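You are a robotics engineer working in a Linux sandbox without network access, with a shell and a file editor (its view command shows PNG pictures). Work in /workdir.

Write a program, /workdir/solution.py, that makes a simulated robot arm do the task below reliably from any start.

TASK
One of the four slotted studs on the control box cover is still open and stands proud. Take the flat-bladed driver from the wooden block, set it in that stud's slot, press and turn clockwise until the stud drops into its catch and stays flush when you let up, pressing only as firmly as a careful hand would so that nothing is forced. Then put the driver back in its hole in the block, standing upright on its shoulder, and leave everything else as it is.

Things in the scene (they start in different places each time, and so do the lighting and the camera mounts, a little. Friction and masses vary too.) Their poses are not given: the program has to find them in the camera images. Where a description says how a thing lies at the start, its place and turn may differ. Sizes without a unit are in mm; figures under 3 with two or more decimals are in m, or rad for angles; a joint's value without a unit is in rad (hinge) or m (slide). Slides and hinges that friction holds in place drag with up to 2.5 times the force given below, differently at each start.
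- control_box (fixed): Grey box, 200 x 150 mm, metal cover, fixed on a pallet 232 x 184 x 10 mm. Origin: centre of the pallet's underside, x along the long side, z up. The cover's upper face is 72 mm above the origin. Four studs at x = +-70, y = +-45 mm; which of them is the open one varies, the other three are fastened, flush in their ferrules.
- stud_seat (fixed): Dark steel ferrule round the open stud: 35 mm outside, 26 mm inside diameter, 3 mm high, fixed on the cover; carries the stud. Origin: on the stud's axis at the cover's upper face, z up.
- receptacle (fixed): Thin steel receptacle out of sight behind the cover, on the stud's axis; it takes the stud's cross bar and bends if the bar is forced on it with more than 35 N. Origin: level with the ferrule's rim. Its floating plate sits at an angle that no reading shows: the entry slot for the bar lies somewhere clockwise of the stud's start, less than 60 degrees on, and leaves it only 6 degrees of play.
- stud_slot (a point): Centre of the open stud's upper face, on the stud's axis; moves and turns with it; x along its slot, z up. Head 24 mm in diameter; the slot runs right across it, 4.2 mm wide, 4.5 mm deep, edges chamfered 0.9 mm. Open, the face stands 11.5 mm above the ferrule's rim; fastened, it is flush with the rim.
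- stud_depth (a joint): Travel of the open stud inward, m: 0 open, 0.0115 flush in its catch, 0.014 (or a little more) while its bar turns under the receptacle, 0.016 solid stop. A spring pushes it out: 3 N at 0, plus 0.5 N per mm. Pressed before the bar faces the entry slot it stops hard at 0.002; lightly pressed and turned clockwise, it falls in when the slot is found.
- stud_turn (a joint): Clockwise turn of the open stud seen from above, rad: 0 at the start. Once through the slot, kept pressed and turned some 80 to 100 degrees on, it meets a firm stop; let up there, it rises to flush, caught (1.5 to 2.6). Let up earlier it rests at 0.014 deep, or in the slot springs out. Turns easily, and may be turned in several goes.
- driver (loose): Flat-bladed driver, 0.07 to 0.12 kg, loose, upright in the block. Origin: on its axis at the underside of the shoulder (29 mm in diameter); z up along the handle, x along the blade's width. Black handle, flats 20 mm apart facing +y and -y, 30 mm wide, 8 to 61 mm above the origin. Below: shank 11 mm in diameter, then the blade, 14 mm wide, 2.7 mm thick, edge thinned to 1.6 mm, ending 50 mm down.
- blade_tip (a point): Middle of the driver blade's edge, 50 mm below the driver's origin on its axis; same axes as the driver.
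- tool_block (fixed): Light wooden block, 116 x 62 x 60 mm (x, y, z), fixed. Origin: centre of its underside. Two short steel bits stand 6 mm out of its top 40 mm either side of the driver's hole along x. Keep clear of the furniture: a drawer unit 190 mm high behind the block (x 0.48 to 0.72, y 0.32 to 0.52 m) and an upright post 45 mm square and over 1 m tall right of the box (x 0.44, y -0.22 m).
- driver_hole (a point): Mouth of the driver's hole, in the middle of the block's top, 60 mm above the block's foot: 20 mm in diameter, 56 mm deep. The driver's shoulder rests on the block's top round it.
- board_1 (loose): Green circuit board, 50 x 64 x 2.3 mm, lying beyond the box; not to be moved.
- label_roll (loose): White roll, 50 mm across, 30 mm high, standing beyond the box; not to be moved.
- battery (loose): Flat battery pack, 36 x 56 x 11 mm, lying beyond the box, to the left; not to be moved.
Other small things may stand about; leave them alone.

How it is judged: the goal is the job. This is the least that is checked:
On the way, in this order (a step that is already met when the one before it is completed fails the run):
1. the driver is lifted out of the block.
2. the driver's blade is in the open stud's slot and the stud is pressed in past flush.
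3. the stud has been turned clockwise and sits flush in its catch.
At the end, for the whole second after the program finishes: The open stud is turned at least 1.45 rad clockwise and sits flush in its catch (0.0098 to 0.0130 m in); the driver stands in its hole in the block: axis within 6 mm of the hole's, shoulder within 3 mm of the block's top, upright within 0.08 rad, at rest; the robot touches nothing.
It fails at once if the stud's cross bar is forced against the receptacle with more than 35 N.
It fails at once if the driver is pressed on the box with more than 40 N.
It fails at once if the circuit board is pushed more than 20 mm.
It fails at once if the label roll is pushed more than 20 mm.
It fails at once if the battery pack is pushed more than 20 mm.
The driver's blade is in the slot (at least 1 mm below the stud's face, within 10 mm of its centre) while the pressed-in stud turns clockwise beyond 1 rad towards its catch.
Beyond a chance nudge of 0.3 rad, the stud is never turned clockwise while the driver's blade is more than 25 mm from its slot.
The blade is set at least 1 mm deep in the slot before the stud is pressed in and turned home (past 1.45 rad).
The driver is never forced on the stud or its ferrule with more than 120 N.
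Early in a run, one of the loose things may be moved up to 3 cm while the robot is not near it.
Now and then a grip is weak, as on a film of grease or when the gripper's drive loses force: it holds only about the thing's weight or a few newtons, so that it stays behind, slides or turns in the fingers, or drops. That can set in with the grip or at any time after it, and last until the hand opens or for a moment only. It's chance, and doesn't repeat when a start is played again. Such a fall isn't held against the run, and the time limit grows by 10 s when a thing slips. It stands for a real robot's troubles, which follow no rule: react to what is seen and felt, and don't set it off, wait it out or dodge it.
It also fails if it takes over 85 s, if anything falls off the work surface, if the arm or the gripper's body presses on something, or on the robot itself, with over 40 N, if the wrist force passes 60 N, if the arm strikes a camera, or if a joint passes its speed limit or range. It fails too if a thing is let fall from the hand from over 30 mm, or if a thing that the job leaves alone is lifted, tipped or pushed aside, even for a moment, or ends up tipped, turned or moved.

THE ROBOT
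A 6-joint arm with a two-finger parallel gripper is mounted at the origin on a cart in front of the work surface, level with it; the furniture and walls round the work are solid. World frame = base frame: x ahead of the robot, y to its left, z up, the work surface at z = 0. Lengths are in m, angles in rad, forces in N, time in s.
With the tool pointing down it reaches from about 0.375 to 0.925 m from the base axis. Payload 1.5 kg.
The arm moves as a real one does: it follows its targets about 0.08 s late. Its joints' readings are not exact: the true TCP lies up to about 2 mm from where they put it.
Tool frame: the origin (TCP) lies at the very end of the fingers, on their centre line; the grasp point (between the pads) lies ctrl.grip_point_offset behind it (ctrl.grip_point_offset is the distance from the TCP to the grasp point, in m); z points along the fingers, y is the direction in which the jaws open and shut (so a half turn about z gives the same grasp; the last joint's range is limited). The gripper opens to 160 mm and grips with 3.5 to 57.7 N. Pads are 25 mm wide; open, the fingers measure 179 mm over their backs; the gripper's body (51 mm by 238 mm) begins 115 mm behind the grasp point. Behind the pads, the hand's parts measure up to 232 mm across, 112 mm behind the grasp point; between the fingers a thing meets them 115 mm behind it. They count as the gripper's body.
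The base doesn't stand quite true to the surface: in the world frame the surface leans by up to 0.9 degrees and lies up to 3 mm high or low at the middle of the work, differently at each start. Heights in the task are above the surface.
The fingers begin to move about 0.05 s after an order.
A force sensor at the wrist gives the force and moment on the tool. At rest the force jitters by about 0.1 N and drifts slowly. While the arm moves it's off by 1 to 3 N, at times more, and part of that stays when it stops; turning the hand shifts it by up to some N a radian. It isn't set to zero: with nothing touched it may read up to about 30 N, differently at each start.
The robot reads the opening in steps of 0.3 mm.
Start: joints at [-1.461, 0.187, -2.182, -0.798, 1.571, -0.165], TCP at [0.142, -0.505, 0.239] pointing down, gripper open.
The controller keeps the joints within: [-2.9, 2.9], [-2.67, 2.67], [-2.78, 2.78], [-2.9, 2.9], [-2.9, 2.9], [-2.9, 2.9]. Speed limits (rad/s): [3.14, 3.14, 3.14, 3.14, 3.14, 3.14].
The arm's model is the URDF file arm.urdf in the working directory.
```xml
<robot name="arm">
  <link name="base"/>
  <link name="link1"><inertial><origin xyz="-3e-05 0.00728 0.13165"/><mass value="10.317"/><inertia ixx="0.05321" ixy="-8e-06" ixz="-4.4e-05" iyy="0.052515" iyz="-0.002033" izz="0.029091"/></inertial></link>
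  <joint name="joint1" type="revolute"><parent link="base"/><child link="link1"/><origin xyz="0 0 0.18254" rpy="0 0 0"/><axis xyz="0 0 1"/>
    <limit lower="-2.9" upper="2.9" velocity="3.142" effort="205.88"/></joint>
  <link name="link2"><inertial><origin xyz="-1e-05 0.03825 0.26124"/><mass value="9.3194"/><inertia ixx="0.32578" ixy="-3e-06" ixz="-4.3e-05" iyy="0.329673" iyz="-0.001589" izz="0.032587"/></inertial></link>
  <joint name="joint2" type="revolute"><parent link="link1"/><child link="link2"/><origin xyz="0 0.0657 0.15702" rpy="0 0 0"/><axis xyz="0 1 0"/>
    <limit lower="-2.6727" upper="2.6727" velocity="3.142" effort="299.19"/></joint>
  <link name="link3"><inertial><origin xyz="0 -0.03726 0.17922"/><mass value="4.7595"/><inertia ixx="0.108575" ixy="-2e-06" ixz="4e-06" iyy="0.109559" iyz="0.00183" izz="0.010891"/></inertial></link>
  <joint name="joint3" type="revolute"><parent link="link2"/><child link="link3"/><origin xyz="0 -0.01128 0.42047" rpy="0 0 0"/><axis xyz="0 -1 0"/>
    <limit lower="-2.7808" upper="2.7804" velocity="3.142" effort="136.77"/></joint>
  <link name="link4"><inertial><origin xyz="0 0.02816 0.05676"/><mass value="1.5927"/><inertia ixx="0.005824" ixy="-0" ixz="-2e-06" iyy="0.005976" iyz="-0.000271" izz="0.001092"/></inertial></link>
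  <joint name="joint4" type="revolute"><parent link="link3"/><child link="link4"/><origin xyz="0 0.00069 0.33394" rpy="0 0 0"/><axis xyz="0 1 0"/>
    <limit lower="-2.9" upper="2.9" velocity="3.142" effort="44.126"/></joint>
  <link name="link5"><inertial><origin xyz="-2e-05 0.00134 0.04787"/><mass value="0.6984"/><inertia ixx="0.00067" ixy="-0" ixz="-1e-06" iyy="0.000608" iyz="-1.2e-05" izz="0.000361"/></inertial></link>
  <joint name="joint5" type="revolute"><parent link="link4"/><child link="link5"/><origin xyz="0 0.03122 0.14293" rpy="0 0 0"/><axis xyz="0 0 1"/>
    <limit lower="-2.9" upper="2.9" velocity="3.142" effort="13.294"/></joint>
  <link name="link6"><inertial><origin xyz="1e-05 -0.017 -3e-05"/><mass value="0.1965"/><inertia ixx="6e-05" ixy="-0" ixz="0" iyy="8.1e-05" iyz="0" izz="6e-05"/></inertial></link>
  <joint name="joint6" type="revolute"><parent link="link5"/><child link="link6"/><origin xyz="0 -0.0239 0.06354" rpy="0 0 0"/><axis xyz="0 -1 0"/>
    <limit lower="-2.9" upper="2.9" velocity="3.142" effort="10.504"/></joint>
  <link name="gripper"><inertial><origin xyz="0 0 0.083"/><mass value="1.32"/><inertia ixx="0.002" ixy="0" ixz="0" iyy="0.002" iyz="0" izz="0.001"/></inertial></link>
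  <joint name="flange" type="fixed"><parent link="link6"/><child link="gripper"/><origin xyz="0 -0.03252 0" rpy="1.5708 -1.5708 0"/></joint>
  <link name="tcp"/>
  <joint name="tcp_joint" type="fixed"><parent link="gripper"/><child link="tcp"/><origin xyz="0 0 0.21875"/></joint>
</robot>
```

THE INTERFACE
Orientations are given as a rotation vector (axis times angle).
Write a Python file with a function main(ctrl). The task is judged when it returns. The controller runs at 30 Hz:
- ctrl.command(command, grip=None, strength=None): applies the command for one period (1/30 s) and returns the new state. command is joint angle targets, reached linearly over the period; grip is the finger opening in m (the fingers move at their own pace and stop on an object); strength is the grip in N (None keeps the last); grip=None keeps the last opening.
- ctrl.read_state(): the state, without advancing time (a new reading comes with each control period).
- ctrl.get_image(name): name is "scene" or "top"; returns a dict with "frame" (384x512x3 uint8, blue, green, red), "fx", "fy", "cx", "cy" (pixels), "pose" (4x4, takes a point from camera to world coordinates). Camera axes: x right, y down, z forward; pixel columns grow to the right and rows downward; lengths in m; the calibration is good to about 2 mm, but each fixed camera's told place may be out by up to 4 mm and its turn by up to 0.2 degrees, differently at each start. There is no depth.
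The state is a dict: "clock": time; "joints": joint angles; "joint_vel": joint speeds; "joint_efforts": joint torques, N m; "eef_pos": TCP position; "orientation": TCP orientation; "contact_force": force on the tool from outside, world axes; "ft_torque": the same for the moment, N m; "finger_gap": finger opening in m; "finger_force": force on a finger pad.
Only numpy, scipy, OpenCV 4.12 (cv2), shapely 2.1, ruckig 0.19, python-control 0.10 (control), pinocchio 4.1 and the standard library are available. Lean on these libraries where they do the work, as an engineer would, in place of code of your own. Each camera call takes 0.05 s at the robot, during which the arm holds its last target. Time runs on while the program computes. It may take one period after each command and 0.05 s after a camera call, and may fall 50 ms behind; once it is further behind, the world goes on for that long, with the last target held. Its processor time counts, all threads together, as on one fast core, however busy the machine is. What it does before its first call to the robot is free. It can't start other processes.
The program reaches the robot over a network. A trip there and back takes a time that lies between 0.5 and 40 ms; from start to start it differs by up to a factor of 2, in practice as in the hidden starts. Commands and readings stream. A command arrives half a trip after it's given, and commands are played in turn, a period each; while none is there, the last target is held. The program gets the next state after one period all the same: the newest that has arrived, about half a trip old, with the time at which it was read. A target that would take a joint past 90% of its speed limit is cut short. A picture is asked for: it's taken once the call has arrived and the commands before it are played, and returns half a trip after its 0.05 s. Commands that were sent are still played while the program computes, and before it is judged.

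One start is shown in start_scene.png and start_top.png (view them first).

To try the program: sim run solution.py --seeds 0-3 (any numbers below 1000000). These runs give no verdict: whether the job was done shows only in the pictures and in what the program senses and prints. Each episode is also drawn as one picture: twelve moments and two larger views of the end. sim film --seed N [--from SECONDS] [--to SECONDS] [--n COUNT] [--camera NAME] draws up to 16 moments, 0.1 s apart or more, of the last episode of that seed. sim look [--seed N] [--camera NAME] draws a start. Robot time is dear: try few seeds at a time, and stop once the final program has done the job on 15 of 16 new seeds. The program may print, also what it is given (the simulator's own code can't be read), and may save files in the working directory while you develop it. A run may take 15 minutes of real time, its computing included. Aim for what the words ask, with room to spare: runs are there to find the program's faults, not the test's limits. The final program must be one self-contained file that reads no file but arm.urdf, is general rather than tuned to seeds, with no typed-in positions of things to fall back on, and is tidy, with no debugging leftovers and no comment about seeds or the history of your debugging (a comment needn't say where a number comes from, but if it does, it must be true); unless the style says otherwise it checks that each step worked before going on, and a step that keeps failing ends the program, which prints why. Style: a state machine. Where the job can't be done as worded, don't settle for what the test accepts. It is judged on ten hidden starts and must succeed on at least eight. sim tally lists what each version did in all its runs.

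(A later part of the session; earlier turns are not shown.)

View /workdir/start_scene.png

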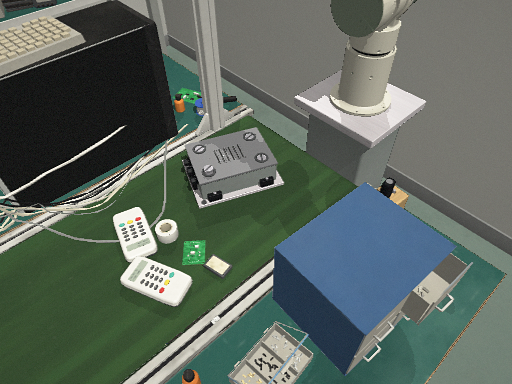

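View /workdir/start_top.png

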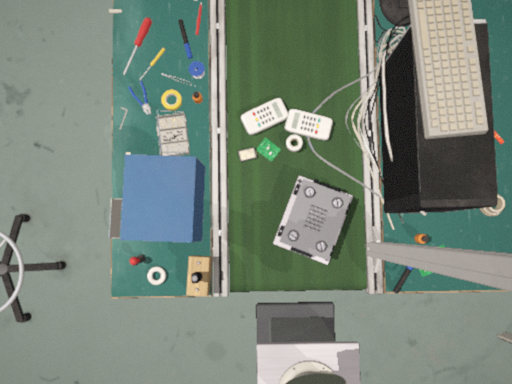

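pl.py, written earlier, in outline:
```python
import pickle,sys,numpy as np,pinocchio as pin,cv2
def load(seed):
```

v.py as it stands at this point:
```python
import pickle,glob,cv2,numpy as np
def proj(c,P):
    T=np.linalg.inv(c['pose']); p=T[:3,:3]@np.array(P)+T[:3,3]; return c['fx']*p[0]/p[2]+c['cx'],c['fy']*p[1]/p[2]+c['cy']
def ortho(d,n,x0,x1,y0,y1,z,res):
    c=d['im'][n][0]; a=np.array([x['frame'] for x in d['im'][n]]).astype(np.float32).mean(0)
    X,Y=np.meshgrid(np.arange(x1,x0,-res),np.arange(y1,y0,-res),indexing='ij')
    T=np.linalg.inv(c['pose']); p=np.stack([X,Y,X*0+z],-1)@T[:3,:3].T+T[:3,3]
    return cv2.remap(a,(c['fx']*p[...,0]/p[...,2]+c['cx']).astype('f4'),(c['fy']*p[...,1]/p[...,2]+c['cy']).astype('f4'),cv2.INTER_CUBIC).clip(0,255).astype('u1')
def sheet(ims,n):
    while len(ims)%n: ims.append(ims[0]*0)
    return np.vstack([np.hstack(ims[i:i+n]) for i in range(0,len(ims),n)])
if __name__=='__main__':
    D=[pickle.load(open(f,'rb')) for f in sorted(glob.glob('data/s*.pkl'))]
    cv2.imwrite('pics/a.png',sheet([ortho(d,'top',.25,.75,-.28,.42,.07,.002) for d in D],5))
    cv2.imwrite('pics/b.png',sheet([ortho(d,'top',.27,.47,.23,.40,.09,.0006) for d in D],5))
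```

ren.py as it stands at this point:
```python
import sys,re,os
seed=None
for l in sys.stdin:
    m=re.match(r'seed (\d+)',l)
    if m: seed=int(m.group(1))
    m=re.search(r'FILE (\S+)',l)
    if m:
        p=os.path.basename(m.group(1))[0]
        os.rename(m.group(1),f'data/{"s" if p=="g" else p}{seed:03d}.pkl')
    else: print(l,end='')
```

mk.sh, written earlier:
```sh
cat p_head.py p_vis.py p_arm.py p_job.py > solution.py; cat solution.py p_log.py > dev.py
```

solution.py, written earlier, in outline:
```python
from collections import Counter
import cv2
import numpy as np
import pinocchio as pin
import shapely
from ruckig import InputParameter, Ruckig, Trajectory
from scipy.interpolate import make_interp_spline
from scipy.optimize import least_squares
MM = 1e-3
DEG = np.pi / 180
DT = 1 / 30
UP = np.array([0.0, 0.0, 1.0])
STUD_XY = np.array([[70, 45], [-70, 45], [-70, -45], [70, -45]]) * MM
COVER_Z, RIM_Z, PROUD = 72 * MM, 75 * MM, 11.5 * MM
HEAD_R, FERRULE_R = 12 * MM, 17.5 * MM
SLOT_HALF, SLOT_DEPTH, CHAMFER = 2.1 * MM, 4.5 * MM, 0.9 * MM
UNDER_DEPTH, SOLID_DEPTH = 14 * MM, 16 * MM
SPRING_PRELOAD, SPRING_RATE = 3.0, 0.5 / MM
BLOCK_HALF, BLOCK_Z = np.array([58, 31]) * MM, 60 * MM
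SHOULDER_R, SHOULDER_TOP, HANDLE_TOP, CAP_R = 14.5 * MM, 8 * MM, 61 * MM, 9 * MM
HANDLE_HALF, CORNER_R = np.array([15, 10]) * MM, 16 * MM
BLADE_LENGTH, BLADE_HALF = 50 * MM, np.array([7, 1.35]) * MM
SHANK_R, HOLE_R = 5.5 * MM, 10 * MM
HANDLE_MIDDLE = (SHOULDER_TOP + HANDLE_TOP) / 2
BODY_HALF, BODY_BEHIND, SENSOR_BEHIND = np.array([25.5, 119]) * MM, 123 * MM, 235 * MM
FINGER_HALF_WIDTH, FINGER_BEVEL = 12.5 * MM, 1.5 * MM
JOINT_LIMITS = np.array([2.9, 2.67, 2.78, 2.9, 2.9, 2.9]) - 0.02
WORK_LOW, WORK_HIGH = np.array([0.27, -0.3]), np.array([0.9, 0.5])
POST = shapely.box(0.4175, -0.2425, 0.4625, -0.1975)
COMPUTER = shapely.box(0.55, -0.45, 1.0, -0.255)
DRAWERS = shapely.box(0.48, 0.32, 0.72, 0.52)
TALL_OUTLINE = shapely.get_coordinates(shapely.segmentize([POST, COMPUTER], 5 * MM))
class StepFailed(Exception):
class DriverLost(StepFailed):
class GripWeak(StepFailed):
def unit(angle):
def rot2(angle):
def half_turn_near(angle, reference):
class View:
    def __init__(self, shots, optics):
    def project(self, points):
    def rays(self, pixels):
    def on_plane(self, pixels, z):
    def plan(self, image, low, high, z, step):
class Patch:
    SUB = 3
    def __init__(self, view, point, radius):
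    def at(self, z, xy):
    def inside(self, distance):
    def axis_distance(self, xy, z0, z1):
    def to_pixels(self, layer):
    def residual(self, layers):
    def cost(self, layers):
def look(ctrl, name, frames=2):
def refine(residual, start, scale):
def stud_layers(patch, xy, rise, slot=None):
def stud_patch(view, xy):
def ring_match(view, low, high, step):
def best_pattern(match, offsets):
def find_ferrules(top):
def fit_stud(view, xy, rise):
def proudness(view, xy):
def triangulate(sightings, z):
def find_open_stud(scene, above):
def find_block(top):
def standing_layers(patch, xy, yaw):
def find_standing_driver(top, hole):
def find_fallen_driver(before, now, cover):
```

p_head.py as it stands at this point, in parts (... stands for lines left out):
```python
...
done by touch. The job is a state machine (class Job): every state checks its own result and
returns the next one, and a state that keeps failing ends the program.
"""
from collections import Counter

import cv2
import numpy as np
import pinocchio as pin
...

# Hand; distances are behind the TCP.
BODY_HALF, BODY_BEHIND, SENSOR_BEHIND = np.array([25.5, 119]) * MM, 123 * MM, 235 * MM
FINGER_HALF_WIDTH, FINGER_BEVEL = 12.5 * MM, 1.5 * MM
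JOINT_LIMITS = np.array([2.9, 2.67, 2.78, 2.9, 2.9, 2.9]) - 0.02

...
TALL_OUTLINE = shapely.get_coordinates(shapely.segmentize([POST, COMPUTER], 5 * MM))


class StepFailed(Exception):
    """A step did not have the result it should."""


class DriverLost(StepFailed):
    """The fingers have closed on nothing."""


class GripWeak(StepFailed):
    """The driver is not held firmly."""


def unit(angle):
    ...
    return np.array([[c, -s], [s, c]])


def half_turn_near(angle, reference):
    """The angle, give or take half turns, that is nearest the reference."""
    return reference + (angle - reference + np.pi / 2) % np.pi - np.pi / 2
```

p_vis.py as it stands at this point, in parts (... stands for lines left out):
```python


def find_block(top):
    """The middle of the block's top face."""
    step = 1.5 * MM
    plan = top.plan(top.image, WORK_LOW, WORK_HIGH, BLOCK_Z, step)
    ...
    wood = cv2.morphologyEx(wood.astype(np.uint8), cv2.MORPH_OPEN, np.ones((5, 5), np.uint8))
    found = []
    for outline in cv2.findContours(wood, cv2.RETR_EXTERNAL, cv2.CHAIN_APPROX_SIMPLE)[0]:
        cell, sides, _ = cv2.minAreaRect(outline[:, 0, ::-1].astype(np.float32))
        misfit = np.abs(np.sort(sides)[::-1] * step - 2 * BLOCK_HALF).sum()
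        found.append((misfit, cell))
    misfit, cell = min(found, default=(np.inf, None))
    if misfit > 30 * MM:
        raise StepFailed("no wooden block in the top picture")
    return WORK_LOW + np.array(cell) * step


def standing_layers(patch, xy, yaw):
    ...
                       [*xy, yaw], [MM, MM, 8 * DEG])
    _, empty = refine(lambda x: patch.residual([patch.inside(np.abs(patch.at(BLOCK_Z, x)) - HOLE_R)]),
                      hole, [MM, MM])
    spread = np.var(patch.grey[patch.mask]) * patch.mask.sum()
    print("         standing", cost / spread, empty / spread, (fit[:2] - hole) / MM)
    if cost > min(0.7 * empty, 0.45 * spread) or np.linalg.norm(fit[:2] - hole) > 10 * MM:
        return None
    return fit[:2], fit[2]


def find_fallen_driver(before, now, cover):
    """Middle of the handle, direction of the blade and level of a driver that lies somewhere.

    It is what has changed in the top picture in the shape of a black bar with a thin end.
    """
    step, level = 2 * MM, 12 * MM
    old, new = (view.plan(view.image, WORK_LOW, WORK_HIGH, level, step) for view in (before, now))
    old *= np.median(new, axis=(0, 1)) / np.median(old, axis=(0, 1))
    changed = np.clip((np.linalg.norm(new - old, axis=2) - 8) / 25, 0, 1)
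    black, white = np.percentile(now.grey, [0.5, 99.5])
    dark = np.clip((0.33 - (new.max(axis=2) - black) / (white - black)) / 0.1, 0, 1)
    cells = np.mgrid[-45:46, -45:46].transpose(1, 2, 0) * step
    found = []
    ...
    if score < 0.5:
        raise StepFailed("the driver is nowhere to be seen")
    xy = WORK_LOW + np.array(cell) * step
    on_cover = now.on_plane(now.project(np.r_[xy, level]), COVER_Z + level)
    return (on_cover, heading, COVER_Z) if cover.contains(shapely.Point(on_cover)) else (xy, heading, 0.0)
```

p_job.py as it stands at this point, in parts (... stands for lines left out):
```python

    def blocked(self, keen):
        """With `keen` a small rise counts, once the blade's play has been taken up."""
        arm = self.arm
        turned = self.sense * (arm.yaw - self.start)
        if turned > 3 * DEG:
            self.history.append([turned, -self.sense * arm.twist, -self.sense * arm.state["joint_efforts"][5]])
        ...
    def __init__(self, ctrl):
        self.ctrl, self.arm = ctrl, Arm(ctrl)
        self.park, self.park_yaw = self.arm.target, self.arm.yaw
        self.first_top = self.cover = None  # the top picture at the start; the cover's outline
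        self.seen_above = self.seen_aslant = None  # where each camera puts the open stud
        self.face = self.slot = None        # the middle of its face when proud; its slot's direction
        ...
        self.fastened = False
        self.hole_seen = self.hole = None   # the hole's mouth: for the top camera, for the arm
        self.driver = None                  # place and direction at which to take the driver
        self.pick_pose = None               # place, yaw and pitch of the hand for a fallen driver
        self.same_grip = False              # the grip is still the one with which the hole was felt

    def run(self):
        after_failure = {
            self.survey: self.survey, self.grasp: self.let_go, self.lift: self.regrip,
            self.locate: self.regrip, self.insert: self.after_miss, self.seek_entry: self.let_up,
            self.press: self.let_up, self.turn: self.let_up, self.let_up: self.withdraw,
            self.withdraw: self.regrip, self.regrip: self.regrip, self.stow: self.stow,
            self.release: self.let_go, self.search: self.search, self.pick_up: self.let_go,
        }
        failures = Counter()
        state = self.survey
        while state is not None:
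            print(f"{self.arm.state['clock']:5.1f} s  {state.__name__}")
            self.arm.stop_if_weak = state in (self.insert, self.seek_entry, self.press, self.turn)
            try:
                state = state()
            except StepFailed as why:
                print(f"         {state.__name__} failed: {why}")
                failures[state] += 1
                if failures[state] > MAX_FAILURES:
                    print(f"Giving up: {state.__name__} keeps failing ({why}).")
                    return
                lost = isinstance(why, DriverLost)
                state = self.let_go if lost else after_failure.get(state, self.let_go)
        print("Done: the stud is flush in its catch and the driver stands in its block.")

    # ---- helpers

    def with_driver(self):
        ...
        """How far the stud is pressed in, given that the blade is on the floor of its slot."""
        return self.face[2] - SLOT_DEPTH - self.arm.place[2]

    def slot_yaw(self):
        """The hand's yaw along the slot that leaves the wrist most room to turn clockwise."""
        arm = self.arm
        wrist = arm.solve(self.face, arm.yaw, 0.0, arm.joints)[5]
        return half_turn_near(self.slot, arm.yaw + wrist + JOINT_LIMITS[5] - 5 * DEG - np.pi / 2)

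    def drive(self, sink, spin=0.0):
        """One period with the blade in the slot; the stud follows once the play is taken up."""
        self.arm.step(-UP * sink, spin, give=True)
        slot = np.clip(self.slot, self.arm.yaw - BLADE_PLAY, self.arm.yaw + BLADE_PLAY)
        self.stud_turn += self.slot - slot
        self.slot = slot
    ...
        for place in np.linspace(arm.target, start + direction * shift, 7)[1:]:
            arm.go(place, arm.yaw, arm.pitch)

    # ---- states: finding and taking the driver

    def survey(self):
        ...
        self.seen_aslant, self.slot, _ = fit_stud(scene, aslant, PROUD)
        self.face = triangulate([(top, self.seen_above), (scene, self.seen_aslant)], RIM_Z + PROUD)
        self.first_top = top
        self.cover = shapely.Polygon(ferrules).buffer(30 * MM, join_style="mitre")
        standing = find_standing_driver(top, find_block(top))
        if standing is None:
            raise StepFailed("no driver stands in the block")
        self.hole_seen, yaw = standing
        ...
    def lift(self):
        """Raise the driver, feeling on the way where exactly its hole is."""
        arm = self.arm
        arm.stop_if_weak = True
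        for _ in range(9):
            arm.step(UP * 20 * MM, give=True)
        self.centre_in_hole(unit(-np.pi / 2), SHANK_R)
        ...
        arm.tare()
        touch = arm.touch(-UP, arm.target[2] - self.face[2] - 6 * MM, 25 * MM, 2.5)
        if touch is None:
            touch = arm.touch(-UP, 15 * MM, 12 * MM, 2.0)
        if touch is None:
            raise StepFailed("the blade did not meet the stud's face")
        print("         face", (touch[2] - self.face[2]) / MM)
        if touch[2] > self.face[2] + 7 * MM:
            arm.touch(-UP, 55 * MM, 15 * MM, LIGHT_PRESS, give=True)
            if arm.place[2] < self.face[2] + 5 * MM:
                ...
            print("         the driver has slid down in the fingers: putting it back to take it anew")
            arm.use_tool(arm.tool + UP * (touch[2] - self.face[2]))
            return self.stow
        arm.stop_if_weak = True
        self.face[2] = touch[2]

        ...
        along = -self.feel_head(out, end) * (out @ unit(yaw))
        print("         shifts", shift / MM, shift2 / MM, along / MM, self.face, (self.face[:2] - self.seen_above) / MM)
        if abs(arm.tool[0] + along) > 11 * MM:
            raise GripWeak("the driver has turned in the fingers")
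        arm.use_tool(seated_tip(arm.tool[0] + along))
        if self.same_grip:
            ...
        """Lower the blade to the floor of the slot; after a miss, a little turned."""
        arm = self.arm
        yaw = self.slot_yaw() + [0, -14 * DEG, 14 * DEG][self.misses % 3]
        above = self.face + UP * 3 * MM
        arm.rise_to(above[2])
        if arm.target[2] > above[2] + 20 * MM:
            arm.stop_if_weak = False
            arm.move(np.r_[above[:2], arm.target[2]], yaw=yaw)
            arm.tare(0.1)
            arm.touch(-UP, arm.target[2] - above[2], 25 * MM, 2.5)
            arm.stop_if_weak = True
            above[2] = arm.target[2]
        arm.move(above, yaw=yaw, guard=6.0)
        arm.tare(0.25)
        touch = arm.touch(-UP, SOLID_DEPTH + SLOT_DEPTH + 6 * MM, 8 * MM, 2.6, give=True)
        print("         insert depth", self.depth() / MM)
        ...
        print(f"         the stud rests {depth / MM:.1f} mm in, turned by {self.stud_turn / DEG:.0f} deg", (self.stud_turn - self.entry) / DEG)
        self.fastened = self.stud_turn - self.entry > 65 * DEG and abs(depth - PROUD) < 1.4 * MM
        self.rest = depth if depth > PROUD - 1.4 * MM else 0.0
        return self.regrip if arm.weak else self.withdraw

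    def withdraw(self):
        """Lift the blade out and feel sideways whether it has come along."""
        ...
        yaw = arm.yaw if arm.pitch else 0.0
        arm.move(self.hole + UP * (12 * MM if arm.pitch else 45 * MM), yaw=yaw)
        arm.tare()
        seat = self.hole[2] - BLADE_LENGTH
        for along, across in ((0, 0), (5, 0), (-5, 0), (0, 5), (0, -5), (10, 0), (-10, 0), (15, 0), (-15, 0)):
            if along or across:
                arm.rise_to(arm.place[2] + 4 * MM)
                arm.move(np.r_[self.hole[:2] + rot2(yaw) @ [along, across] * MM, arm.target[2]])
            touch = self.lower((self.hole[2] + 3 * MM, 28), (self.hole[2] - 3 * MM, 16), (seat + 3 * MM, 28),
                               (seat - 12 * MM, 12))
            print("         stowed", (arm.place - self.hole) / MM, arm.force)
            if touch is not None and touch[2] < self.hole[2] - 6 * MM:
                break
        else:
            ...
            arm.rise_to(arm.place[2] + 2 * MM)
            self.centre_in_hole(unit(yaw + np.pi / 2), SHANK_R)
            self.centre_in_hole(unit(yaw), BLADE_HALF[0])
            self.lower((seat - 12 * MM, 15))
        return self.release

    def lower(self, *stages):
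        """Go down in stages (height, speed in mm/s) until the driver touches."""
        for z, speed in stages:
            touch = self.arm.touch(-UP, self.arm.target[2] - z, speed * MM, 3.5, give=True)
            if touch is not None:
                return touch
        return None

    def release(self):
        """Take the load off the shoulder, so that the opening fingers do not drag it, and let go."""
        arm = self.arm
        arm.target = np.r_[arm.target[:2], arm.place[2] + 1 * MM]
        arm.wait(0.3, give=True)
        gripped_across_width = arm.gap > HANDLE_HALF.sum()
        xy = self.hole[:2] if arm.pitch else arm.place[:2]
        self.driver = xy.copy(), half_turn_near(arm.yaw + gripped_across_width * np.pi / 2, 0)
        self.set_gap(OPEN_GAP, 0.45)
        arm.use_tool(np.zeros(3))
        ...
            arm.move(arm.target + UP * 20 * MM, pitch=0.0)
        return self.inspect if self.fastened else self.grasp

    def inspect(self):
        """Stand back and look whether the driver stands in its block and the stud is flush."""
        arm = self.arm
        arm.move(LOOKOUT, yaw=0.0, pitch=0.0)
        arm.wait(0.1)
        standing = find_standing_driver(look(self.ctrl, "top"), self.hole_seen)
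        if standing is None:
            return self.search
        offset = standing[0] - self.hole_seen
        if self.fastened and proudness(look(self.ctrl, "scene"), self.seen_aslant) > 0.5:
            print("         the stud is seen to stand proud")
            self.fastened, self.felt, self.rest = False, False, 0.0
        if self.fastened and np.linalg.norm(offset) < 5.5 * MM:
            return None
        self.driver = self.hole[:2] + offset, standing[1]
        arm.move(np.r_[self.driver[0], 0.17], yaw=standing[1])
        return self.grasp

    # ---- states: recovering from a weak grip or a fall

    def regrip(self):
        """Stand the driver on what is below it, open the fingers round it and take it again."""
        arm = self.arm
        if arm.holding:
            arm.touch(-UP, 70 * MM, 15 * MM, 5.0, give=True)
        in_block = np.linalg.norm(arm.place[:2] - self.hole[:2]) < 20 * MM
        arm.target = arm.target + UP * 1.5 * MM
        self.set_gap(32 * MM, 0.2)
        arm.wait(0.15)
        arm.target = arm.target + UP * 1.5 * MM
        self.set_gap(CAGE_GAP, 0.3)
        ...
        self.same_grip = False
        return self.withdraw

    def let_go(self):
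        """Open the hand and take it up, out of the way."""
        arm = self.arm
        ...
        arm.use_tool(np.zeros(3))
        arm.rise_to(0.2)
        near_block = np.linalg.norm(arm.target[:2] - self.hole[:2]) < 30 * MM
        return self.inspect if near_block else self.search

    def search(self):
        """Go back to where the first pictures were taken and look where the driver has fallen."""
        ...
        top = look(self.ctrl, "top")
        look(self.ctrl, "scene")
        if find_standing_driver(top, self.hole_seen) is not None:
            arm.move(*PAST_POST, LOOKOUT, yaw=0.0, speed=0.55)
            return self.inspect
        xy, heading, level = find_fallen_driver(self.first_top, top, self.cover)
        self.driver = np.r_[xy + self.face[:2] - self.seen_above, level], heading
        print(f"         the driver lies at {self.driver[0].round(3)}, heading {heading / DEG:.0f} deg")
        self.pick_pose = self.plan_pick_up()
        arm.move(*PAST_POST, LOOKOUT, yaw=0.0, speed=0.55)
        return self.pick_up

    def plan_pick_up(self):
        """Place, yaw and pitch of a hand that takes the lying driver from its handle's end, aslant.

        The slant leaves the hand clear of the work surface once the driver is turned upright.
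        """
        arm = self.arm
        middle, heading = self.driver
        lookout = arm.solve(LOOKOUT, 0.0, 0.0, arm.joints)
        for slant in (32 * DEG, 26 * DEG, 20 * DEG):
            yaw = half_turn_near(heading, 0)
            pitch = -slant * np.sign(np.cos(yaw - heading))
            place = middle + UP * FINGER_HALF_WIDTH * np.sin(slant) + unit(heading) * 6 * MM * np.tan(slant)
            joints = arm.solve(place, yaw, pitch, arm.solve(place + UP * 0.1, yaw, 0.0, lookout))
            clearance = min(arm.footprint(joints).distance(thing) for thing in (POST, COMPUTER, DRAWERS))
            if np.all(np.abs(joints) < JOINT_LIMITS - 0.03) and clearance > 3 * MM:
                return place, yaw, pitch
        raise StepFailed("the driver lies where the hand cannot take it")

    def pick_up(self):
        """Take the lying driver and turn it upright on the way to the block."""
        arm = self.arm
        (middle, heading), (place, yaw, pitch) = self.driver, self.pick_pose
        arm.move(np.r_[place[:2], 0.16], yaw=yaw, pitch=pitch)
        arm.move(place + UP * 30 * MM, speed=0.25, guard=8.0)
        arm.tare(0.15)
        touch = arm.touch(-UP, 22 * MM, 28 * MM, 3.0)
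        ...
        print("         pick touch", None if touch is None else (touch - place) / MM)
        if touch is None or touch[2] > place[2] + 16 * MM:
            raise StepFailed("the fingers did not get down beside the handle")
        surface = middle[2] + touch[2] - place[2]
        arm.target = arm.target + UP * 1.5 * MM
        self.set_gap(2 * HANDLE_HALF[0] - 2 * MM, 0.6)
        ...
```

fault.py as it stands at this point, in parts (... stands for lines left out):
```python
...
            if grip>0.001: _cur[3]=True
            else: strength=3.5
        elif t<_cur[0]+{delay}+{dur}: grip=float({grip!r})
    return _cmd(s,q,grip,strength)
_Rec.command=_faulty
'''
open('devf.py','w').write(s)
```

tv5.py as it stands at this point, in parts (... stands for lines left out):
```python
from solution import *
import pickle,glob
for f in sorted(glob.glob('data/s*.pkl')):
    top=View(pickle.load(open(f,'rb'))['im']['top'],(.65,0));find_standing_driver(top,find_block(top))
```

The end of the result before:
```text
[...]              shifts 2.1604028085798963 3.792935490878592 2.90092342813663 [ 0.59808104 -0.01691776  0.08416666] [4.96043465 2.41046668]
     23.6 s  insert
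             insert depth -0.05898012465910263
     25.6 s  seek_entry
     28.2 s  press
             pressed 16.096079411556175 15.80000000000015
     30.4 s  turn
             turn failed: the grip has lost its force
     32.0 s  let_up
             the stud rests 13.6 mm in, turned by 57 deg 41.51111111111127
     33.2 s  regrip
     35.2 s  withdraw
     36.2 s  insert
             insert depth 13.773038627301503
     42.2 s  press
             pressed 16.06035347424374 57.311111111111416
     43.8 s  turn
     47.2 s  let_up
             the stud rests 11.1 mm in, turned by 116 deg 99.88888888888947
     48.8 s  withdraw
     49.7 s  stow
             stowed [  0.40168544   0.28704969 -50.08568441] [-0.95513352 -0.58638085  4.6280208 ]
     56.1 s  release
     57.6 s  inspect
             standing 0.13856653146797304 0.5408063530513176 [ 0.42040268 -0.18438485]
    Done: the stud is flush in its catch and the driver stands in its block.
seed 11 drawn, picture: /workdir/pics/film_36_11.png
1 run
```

```bash
cd /workdir; cat > vf.py <<'E'
import sys
from solution import *
from pl import load
from v import sheet
A=[]
for seed in map(int,sys.argv[1:]):
    L=load(seed);T=[(st,im) for st,n,im in L['ims'] if n=='top'];S=[im for st,n,im in L['ims'] if n=='scene']
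    a=View([T[0][1],T[1][1]],(.65,0));b=View([T[2][1],T[3][1]],(.65,0))
    try: print(find_fallen_driver(a,b,shapely.Point(0,0).buffer(.01)))
    except Exception as e: print(e)
    A+=[cv2.resize(b.image[130:310,150:390].astype('u1'),None,fx=3.5,fy=3.5,interpolation=cv2.INTER_CUBIC),cv2.resize(S[2]['frame'][100:280,170:410],None,fx=3.5,fy=3.5,interpolation=cv2.INTER_CUBIC)]
cv2.imwrite('pics/a.png',sheet(A,2))
E
python3 vf.py 9 10
```

View /workdir/pics/a.png

```text
         fallen 0.699177153531143
(array([0.628, 0.032]), np.float64(2.827433388230814), 0.0)
         fallen 0.9368377124476122
(array([0.54 , 0.074]), np.float64(2.827433388230814), 0.0)
```

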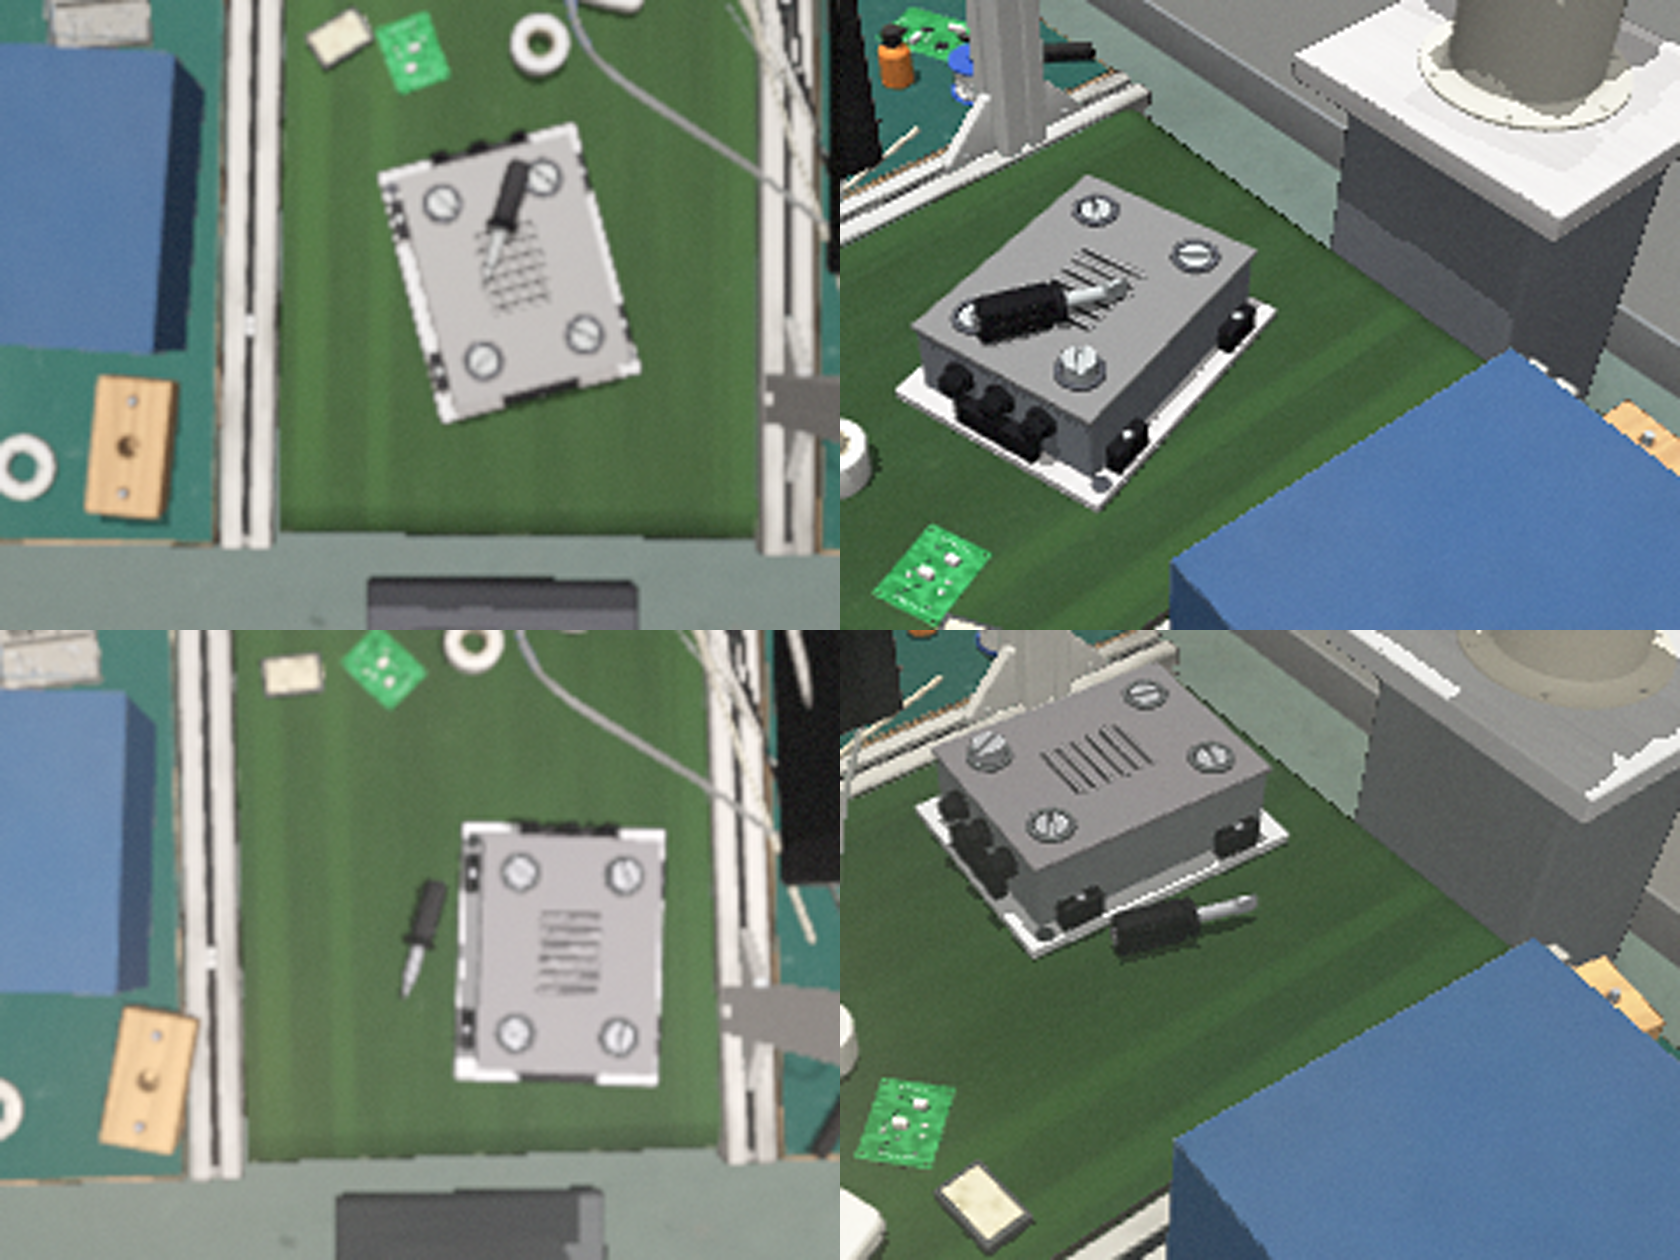

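```bash
cd /workdir; python3 - <<'E'
def sub(s,a,b):
    assert a in s,a
    return s.replace(a,b)
s=open('p_head.py').read()
s=sub(s,'''class GripWeak(StepFailed):
    """The driver is not held firmly."""
''','''class DriverSlid(StepFailed):
    """The driver is held firmly, but not where it was gripped."""
''')
s=sub(s,'"""The fingers have closed on nothing."""','"""The driver is not in the fingers."""')
s=sub(s,"FINGER_HALF_WIDTH, FINGER_BEVEL = 12.5 * MM, 1.5 * MM","FINGER_HALF_WIDTH, FINGER_THICKNESS, FINGER_BEVEL = 12.5 * MM, 12 * MM, 1.5 * MM")
s=sub(s,'''def half_turn_near''','''def rectangle(middle, half, yaw):
    corners = np.array([[1, 1], [-1, 1], [-1, -1], [1, -1]]) * half
    return shapely.Polygon(middle[:2] + corners @ rot2(yaw).T)


def half_turn_near''')
open('p_head.py','w').write(s)
s=open('p_arm.py').read().replace('GripWeak','StepFailed');open('p_arm.py','w').write(s)

s=open('p_vis.py').read()
s=sub(s,'''"""The middle of the block's top face."""''','''"""Middle and direction of the block's top face."""''')
s=sub(s,'cell, sides, _ =','cell, sides, angle =');s=sub(s,'found.append((misfit, cell))','found.append((misfit, cell, (angle + 90 * (sides[1] > sides[0])) * DEG))');s=sub(s,'misfit, cell = min(found, default=(np.inf, None))','misfit, cell, yaw = min(found, default=(np.inf, None, None))');s=sub(s,'return WORK_LOW + np.array(cell) * step\n','return WORK_LOW + np.array(cell) * step, yaw\n')
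s=sub(s,'''    spread = np.var(patch.grey[patch.mask]) * patch.mask.sum()
    print("         standing", cost / spread, empty / spread, (fit[:2] - hole) / MM)
    if cost > min(0.7 * empty, 0.45 * spread) or np.linalg.norm(fit[:2] - hole) > 10 * MM:
''','''    seen = patch.grey[patch.mask]
    black = np.mean(seen < 0.6 * np.percentile(seen, 90))
    print("         standing", cost / empty, black, (fit[:2] - hole) / MM)
    if cost > 0.7 * empty or black < 0.15 or np.linalg.norm(fit[:2] - hole) > 12 * MM:
''')
s=sub(s,"def find_fallen_driver(before, now, cover):","def find_fallen_driver(before, now, raised):")
s=sub(s,"    It is what has changed in the top picture in the shape of a black bar with a thin end.\n","    It is what has changed in the top picture in the shape of a black bar with a thin end.\n    `raised` lists the outlines and heights of the things it may lie on.\n")
s=sub(s,"(0.33 - (new","(0.4 - (new")
a=s.index("    on_cover = ")
s=s[:a]+'''    for outline, z in raised:
        on_top = now.on_plane(now.project(np.r_[xy, level]), z + level)
        if outline.contains(shapely.Point(on_top)):
            return on_top, heading, z
    return xy, heading, 0.0
'''
open('p_vis.py','w').write(s)

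s=open('p_job.py').read()
a=s.index("    def run(self):");b=s.index("    # ---- helpers")
s=s[:a]+'''    def run(self):
        after_failure = {
            self.survey: self.survey, self.grasp: self.let_go, self.lift: self.regrip,
            self.locate: self.regrip, self.insert: self.after_miss, self.seek_entry: self.let_up,
            self.press: self.let_up, self.turn: self.let_up, self.let_up: self.withdraw,
            self.withdraw: self.regrip, self.regrip: self.stow, self.stow: self.stow,
            self.inspect: self.find_driver, self.search: self.search,
        }
        after_slip = {DriverLost: self.let_go, DriverSlid: self.stow}
        failures = Counter()
        state = self.survey
        while state is not None:
            print(f"{self.arm.state['clock']:5.1f} s  {state.__name__}")
            self.arm.stop_if_weak = False
            try:
                state = state()
            except StepFailed as why:
                print(f"         {state.__name__} failed: {why}")
                failures[state] += 1
                if failures[state] > MAX_FAILURES:
                    print(f"Giving up: {state.__name__} keeps failing ({why}).")
                    return
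                state = after_slip.get(type(why)) or after_failure.get(state, self.let_go)
        print("Done: the stud is flush in its catch and the driver stands in its block.")

'''+s[b:]
s=sub(s,"self.first_top = self.cover = None  # the top picture at the start; the cover's outline","self.first_top = None               # the top picture at the start\n        self.raised = []                    # outline and height of the box and of the block")
s=sub(s,'''        self.cover = shapely.Polygon(ferrules).buffer(30 * MM, join_style="mitre")
        standing = find_standing_driver(top, find_block(top))
''','''        block, block_yaw = find_block(top)
        self.raised = [(shapely.Polygon(ferrules).buffer(30 * MM, join_style="mitre"), COVER_Z),
                       (rectangle(block, BLOCK_HALF, block_yaw), BLOCK_Z)]
        standing = find_standing_driver(top, block)
''')
a=s.index("    def slot_yaw");b=s.index("    def drive(")
s=s[:a]+'''    def slot_yaw(self):
        """A yaw along the slot that leaves the wrist room for the turn to come, or else the most."""
        arm = self.arm
        room = JOINT_LIMITS[5] - arm.solve(self.face, arm.yaw, 0.0, arm.joints)[5]
        most = half_turn_near(self.slot, arm.yaw - room + 2 * JOINT_LIMITS[5] - 5 * DEG - np.pi / 2)
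        nearest = min(half_turn_near(self.slot, arm.yaw), most)
        to_come = BLADE_PLAY + (self.entry + 105 * DEG if self.rest else 155 * DEG) - self.stud_turn
        return nearest if room + nearest - arm.yaw > max(to_come, 100 * DEG * (not self.felt)) else most

'''+s[b:]
s=sub(s,'''        self.arm.step(-UP * sink, spin, give=True)
''','''        self.arm.step(-UP * sink, spin, give=True)
''')
s=sub(s,"touch = arm.touch(-UP, 15 * MM, 12 * MM, 2.0)","touch = arm.touch(-UP, 18 * MM, 12 * MM, 2.0)")
a=s.index("        if touch[2] > self.face[2] + 7 * MM:");b=s.index("        arm.stop_if_weak = True\n        self.face[2] = touch[2]")
s=s[:a]+'''        if touch[2] > self.face[2] + 10 * MM:
            arm.touch(-UP, 55 * MM, 12 * MM, LIGHT_PRESS - 2, give=True)
            if arm.place[2] < touch[2] - 5 * MM:
                raise StepFailed("the driver slides in the fingers")
            arm.use_tool(arm.tool + UP * (touch[2] - self.face[2]))
            raise DriverSlid("the driver has slid down in the fingers")
'''+s[b:]
s=sub(s,'raise GripWeak("the driver has turned in the fingers")','raise StepFailed("the driver has turned in the fingers")')
s=s.replace('GripWeak','StepFailed')
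s=sub(s,'''        above = self.face + UP * 3 * MM
        arm.rise_to(above[2])
        if arm.target[2] > above[2] + 20 * MM:
            arm.stop_if_weak = False
''','''        above = self.face + UP * (4 * MM - min(self.rest, PROUD))
        arm.rise_to(above[2])
        if arm.target[2] > above[2] + 20 * MM:
''')
s=sub(s,'''            arm.stop_if_weak = True
            above[2] = arm.target[2]
''','''            above[2] = arm.target[2]
        arm.stop_if_weak = True
''')
for name in ('seek_entry','press','turn'):
    i=s.index(f'    def {name}(self):');j=s.index('        arm = self.arm\n',i)+len('        arm = self.arm\n')
    s=s[:j]+'        arm.stop_if_weak = True\n'+s[j:]
s=sub(s,"        return self.regrip if arm.weak else self.withdraw\n",'''        if not self.fastened:
            raise StepFailed("the stud is not in its catch yet")
        return self.withdraw
''')
a=s.index("    def inspect(self):");b=s.index("    def let_go(self):")
s=s[:a]+'''    def inspect(self):
        """Stand back and look whether the driver stands in its block and the stud is flush."""
        standing = self.look_at_block()
        print("         proud", proudness(look(self.ctrl, "scene"), self.seen_aslant))
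        if proudness(look(self.ctrl, "scene"), self.seen_aslant) > 0.9:
            self.fastened, self.felt, self.rest = False, False, 0.0
            raise StepFailed("the stud is seen to stand proud")
        if standing is None or np.linalg.norm(standing[0]) > 5 * MM:
            raise StepFailed("the driver does not stand in the middle of its hole")
        return None

    # ---- states: recovering from a weak grip or a fall

    def regrip(self):
        """Stand the driver on what is below it, open the fingers round it and take it again."""
        arm = self.arm
        if arm.touch(-UP, 70 * MM, 15 * MM, 5.0, give=True) is None:
            raise StepFailed("there is nothing below to stand the driver on")
        in_block = np.linalg.norm(arm.place[:2] - self.hole[:2]) < 20 * MM
        arm.target = arm.target + UP * 1.5 * MM
        self.set_gap(32 * MM, 0.2)
        arm.wait(0.15)
        arm.target = arm.target + UP * 1.5 * MM
        self.set_gap(CAGE_GAP, 0.3)
        self.close_on_driver()
        self.same_grip = False
        return self.lift if in_block else self.withdraw

'''+s[b:]
s=sub(s,'''        return self.inspect if near_block else self.search
''','''        return self.find_driver if near_block else self.search

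    def find_driver(self):
        """Look for the driver in its block."""
        standing = self.look_at_block()
        if standing is None:
            return self.search
        offset, yaw = standing
        if self.fastened and np.linalg.norm(offset) < 4.5 * MM:
            return self.inspect
        self.driver = self.hole[:2] + offset, yaw
        self.arm.move(np.r_[self.driver[0], 0.17], yaw=yaw)
        return self.grasp
''')
s=sub(s,'''yaw=0.0, speed=0.55)
            return self.inspect''','''yaw=0.0, speed=0.55)
            return self.find_driver''')
s=sub(s,"    # ---- states: finding and taking the driver",'''    def lower(self, *stages):
        """Go down in stages (height, speed) until the driver touches; the place, or None."""
        for z, speed in stages:
            touch = self.arm.touch(-UP, self.arm.target[2] - z, speed, 3.5, give=True)
            if touch is not None:
                return touch
        return None

    def look_at_block(self):
        """From the lookout: the standing driver's offset from its hole and its yaw, or None."""
        self.arm.move(LOOKOUT, yaw=0.0, pitch=0.0)
        self.arm.wait(0.1)
        standing = find_standing_driver(look(self.ctrl, "top"), self.hole_seen)
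        return None if standing is None else (standing[0] - self.hole_seen, standing[1])

    # ---- states: finding and taking the driver''')
a=s.rindex("    def lower(self");b=s.index("    def release(self)")
s=s[:a]+s[b:]
s=sub(s,'''self.lower((self.hole[2] + 3 * MM, 28), (self.hole[2] - 3 * MM, 16), (seat + 3 * MM, 28),
                               (seat - 12 * MM, 12))''','''self.lower((mouth + 3 * MM, 28 * MM), (mouth - 3 * MM, 16 * MM),
                               (seat + 3 * MM, 28 * MM), (seat - 12 * MM, 12 * MM))''')
s=sub(s,"self.lower((seat - 12 * MM, 15))","self.lower((seat - 12 * MM, 15 * MM))")
s=sub(s,"seat = self.hole[2] - BLADE_LENGTH","mouth, seat = self.hole[2], self.hole[2] - BLADE_LENGTH").replace("touch[2] < self.hole[2] - 6 * MM","touch[2] < mouth - 6 * MM")
s=sub(s,"self.first_top, top, self.cover)","self.first_top, top, self.raised)")
a=s.index("    def plan_pick_up");b=s.index("    def pick_up")
s=s[:a]+'''    def plan_pick_up(self):
        """Place, yaw, pitch and opening of a hand that takes the lying driver aslant.

        The slant leaves the hand clear of the work surface once the driver is turned upright.
        """
        arm = self.arm
        middle, heading = self.driver
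        yaw = half_turn_near(heading, 0)
        upright = arm.solve(middle + UP * 0.1, yaw, 0.0, arm.solve(LOOKOUT, 0.0, 0.0, arm.joints))
        for gap, slant in product((OPEN_GAP, 38 * MM), (32 * DEG, 26 * DEG, 20 * DEG)):
            pitch = -slant * np.sign(np.cos(yaw - heading))
            place = middle + UP * FINGER_HALF_WIDTH * np.sin(slant) + unit(heading) * 6 * MM * np.tan(slant)
            joints = arm.solve(place, yaw, pitch, upright)
            behind = COVER_Z * np.tan(slant) / 2
            fingers = rectangle(place - unit(heading) * behind,
                                [behind + FINGER_HALF_WIDTH, gap / 2 + FINGER_THICKNESS], heading)
            gaps = [fingers.distance(outline) for outline, z in self.raised if z > middle[2]]
            gaps += [arm.footprint(joints).distance(thing) for thing in (POST, COMPUTER, DRAWERS)]
            if np.all(np.abs(joints) < JOINT_LIMITS - 0.03) and min(gaps) > 2 * MM:
                return place, yaw, pitch, gap
        raise StepFailed("the driver lies where the hand cannot take it")

'''+s[b:]
s=sub(s,"(middle, heading), (place, yaw, pitch) = self.driver, self.pick_pose","(middle, heading), (place, yaw, pitch, arm.grip) = self.driver, self.pick_pose")
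s=sub(s,"# place, yaw and pitch of the hand for a fallen driver","# how the hand is to take a fallen driver")
s=sub(s,"surface = middle[2] + touch[2] - place[2]","surface = middle[2] + min(touch[2] - place[2], 3 * MM)")
s=sub(s,"speed=0.25, guard=8.0","speed=0.15, guard=8.0")
open('p_job.py','w').write(s)
s=open('p_head.py').read()
s=sub(s,"from collections import Counter\n","from collections import Counter\nfrom itertools import product\n")
open('p_head.py','w').write(s)
E
sh mk.sh; sed -i 's/find_block(top))/find_block(top)[0])/' tv5.py; cat >> tv5.py <<'E'
from pl import load
print('logged')
for seed in (9,10):
    T=[im for st,n,im in load(seed)['ims'] if n=='top'];a=View(T[:2],(.65,0));h=find_standing_driver(a,find_block(a)[0])[0]
    print(find_standing_driver(View(T[2:4],(.65,0)),h));print(find_fallen_driver(a,View(T[2:4],(.65,0)),[]))
E
python3 tv5.py
python3 - <<'E'
s=open('/workdir/fault.py').read()
s=s.replace("    return _cmd(s,q,grip,strength)\n","""    r=_cmd(s,q,grip,strength)
    if {len(sys.argv)>5}: r=dict(r,finger_force=40.)
    return r
""")
open('/workdir/fault.py','w').write(s)
E
python3 fault.py lift 0.4 weak 0; sim run devf.py --seeds 12 | python3 ren.py;  python3 fault.py locate 0.8 0.022 0.06 spoof; sim run devf.py --seeds 13 | python3 ren.py;  python3 fault.py locate 7.5 weak 0; sim run devf.py --seeds 14 | python3 ren.py
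```

```text
         standing 0.25090854135550766 0.3824884792626728 [0.12958463 1.74905453]
         standing 0.13275708413383142 0.3561643835616438 [-1.12766031  2.09824454]
         standing 0.34519314572270837 0.36097560975609755 [-1.12603769  1.12014295]
         standing 0.23435262254758388 0.31527093596059114 [-0.3308871  3.2804031]
         standing 0.2025389586344372 0.3452914798206278 [-0.86342147  6.19873446]
         standing 0.19949646584417316 0.34841628959276016 [-0.30210754  3.31044022]
         standing 0.10259551859377104 0.3463414634146341 [-1.05101203  2.88253727]
         standing 0.20622879038516295 0.3624454148471616 [-1.12642663  2.04446708]
         standing 0.1885019735245924 0.3459715639810427 [-0.18346795  5.49016999]
         standing 0.21195149448679593 0.37264150943396224 [0.08462064 3.04324735]
         standing 0.12070952278971164 0.30952380952380953 [0.51143753 3.84518034]
         standing 0.28498542925217724 0.36936936936936937 [-0.8549203   2.86224368]
         standing 0.1623801027676915 0.32038834951456313 [-1.21492063  5.66874248]
         standing 0.18807250647134918 0.33962264150943394 [-0.65527948  4.11984359]
         standing 0.2497696076023781 0.37168141592920356 [-0.21222956  3.82808801]
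         standing 0.11838016932320963 0.3076923076923077 [-0.57345828  2.22052539]
         standing 0.11738700889654155 0.3443396226415094 [1.73182125 2.09363638]
         standing 0.18797261881455346 0.3665158371040724 [-0.67377822  1.39274124]
         standing 0.3374619045281616 0.37320574162679426 [-1.32006156  4.82861577]
         standing 0.17003061343481948 0.33170731707317075 [-0.46931531  2.21697654]
logged
         standing 0.2160566900264103 0.37264150943396224 [0.09661542 3.06589783]
         standing 4.848756271306601 0.07042253521126761 [-0.00881951  6.05471419]
None
         fallen 0.8993519939446235
(array([0.628, 0.032]), np.float64(2.827433388230814), 0.0)
         standing 0.12022553682519029 0.31100478468899523 [0.59454712 3.69253232]
         standing 0.9228905474665321 0.014423076923076924 [ 2.78152206 -9.09008239]
None
         fallen 1.143892057997564
(array([0.54 , 0.074]), np.float64(2.827433388230814), 0.0)
seed 12: ran (53.13 s, 0.2 s of it while the program computed)
  peaks (forces smoothed over 0.04 s; joint_speed as a share of its limit): {'wrist_N': 15.4, 'joint_speed': 0.6}
  printed:
      0.0 s  survey
             standing 0.1596737455882535 0.3235294117647059 [-1.23900028  6.04636034]
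             open stud at [0.6155 0.1095 0.0872], slot at -32 deg
      3.0 s  grasp
      7.7 s  lift
             lift failed: the grip has lost its force
      7.8 s  regrip
      9.7 s  lift
             lift failed: the grip has lost its force
      9.7 s  regrip
     11.6 s  lift
             hole [ 0.14594669 -2.75173122] [ 0.38237829 -1.93833841]
     14.2 s  locate
             face 0.6319918095782778
             shifts -1.3588295948880196 -0.44751230853857377 -1.6608287923717546 [0.61415196 0.10983197 0.08782334] [-1.62710572 -0.47766878]
     27.6 s  insert
             insert depth -0.062027768906292025
     29.7 s  seek_entry
     33.3 s  press
             pressed 16.188106720880572 31.800000000000516
     35.5 s  turn
     39.8 s  let_up
             the stud rests 11.2 mm in, turned by 130 deg 98.31111111111152
     41.4 s  withdraw
     42.3 s  stow
             stowed [  0.36108696   0.2084698  -49.98026888] [-0.95479415 -0.54328171  4.39261548]
     48.4 s  release
     49.9 s  inspect
             standing 0.13137717947347508 0.33663366336633666 [ 0.23345819 -0.52543649]
             proud -1.0533618124444741
    Done: the stud is flush in its catch and the driver stands in its block.
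seed 12 drawn, picture: /workdir/pics/film_37_12.png
1 run
seed 13: ran (47.3 s, 0.24 s of it while the program computed)
  peaks (forces smoothed over 0.04 s; joint_speed as a share of its limit): {'wrist_N': 23.01, 'joint_speed': 0.59}
  printed:
      0.0 s  survey
             standing 0.18330152657036825 0.3364485981308411 [-1.08461806  4.02078843]
             open stud at [ 0.4293 -0.011   0.0871], slot at 18 deg
      3.0 s  grasp
      7.3 s  lift
             hole [-1.81818879 -0.33083964] [-0.11071987 -1.30392027]
      9.8 s  locate
             face 9.769257216939165
             shifts 0.3170621406578186 0.25333061253126826 -0.709833097981359 [ 0.42949815 -0.01071049  0.09686601] [-1.48173076  1.31034475]
     22.5 s  insert
             insert depth -0.4764371848084148
     24.6 s  seek_entry
     27.6 s  press
             pressed 15.71479062658529 23.799999999999986
     29.5 s  turn
     33.8 s  let_up
             the stud rests 11.2 mm in, turned by 123 deg 98.84444444444433
     35.0 s  withdraw
     36.0 s  stow
             stowed [  0.56810156   0.31592482 -40.22084681] [-1.91533857 -1.03921238  9.23185412]
     42.7 s  release
     44.1 s  inspect
             standing 0.17956076215158787 0.31627906976744186 [ 0.74047687 -3.62049648]
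             proud -1.0855457070416055
    Done: the stud is flush in its catch and the driver stands in its block.
seed 13 drawn, picture: /workdir/pics/film_38_13.png
1 run
seed 14: ran (59.84 s, 0.24 s of it while the program computed)
  peaks (forces smoothed over 0.04 s; joint_speed as a share of its limit): {'wrist_N': 14.8, 'joint_speed': 0.59}
  printed:
      0.0 s  survey
             standing 0.24846481134757842 0.37168141592920356 [-0.21851344  3.80936399]
             open stud at [0.5933 0.1512 0.0863], slot at 44 deg
      3.1 s  grasp
      7.9 s  lift
             hole [ 1.27593744 -3.34966076] [-0.09593987 -2.30634341]
     10.5 s  locate
             face -0.34797229539644536
             locate failed: the grip has lost its force
     18.1 s  regrip
     20.5 s  withdraw
     21.9 s  locate
             face -0.10541373935403497
             shifts -0.17333709627436777 -0.9133344767906711 -0.4318329178906558 [0.59245592 0.14907323 0.0858806 ] [ 0.50560422 -3.17101057]
     33.0 s  insert
             insert depth -0.11243084390540059
     35.1 s  seek_entry
     39.7 s  press
             pressed 16.128316845808413 48.86666666666666
     42.0 s  turn
     46.3 s  let_up
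             the stud rests 11.1 mm in, turned by 148 deg 99.37777777777703
     47.7 s  withdraw
     48.7 s  stow
             stowed [  0.5601836    0.38325061 -50.05359839] [-1.02201807 -0.67724198  4.49536605]
     55.0 s  release
     56.5 s  inspect
             standing 0.2656853089567822 0.39285714285714285 [ 0.87306601 -0.46644175]
             proud -0.8729545019234776
    Done: the stud is flush in its catch and the driver stands in its block.
seed 14 drawn, picture: /workdir/pics/film_39_14.png
1 run
```

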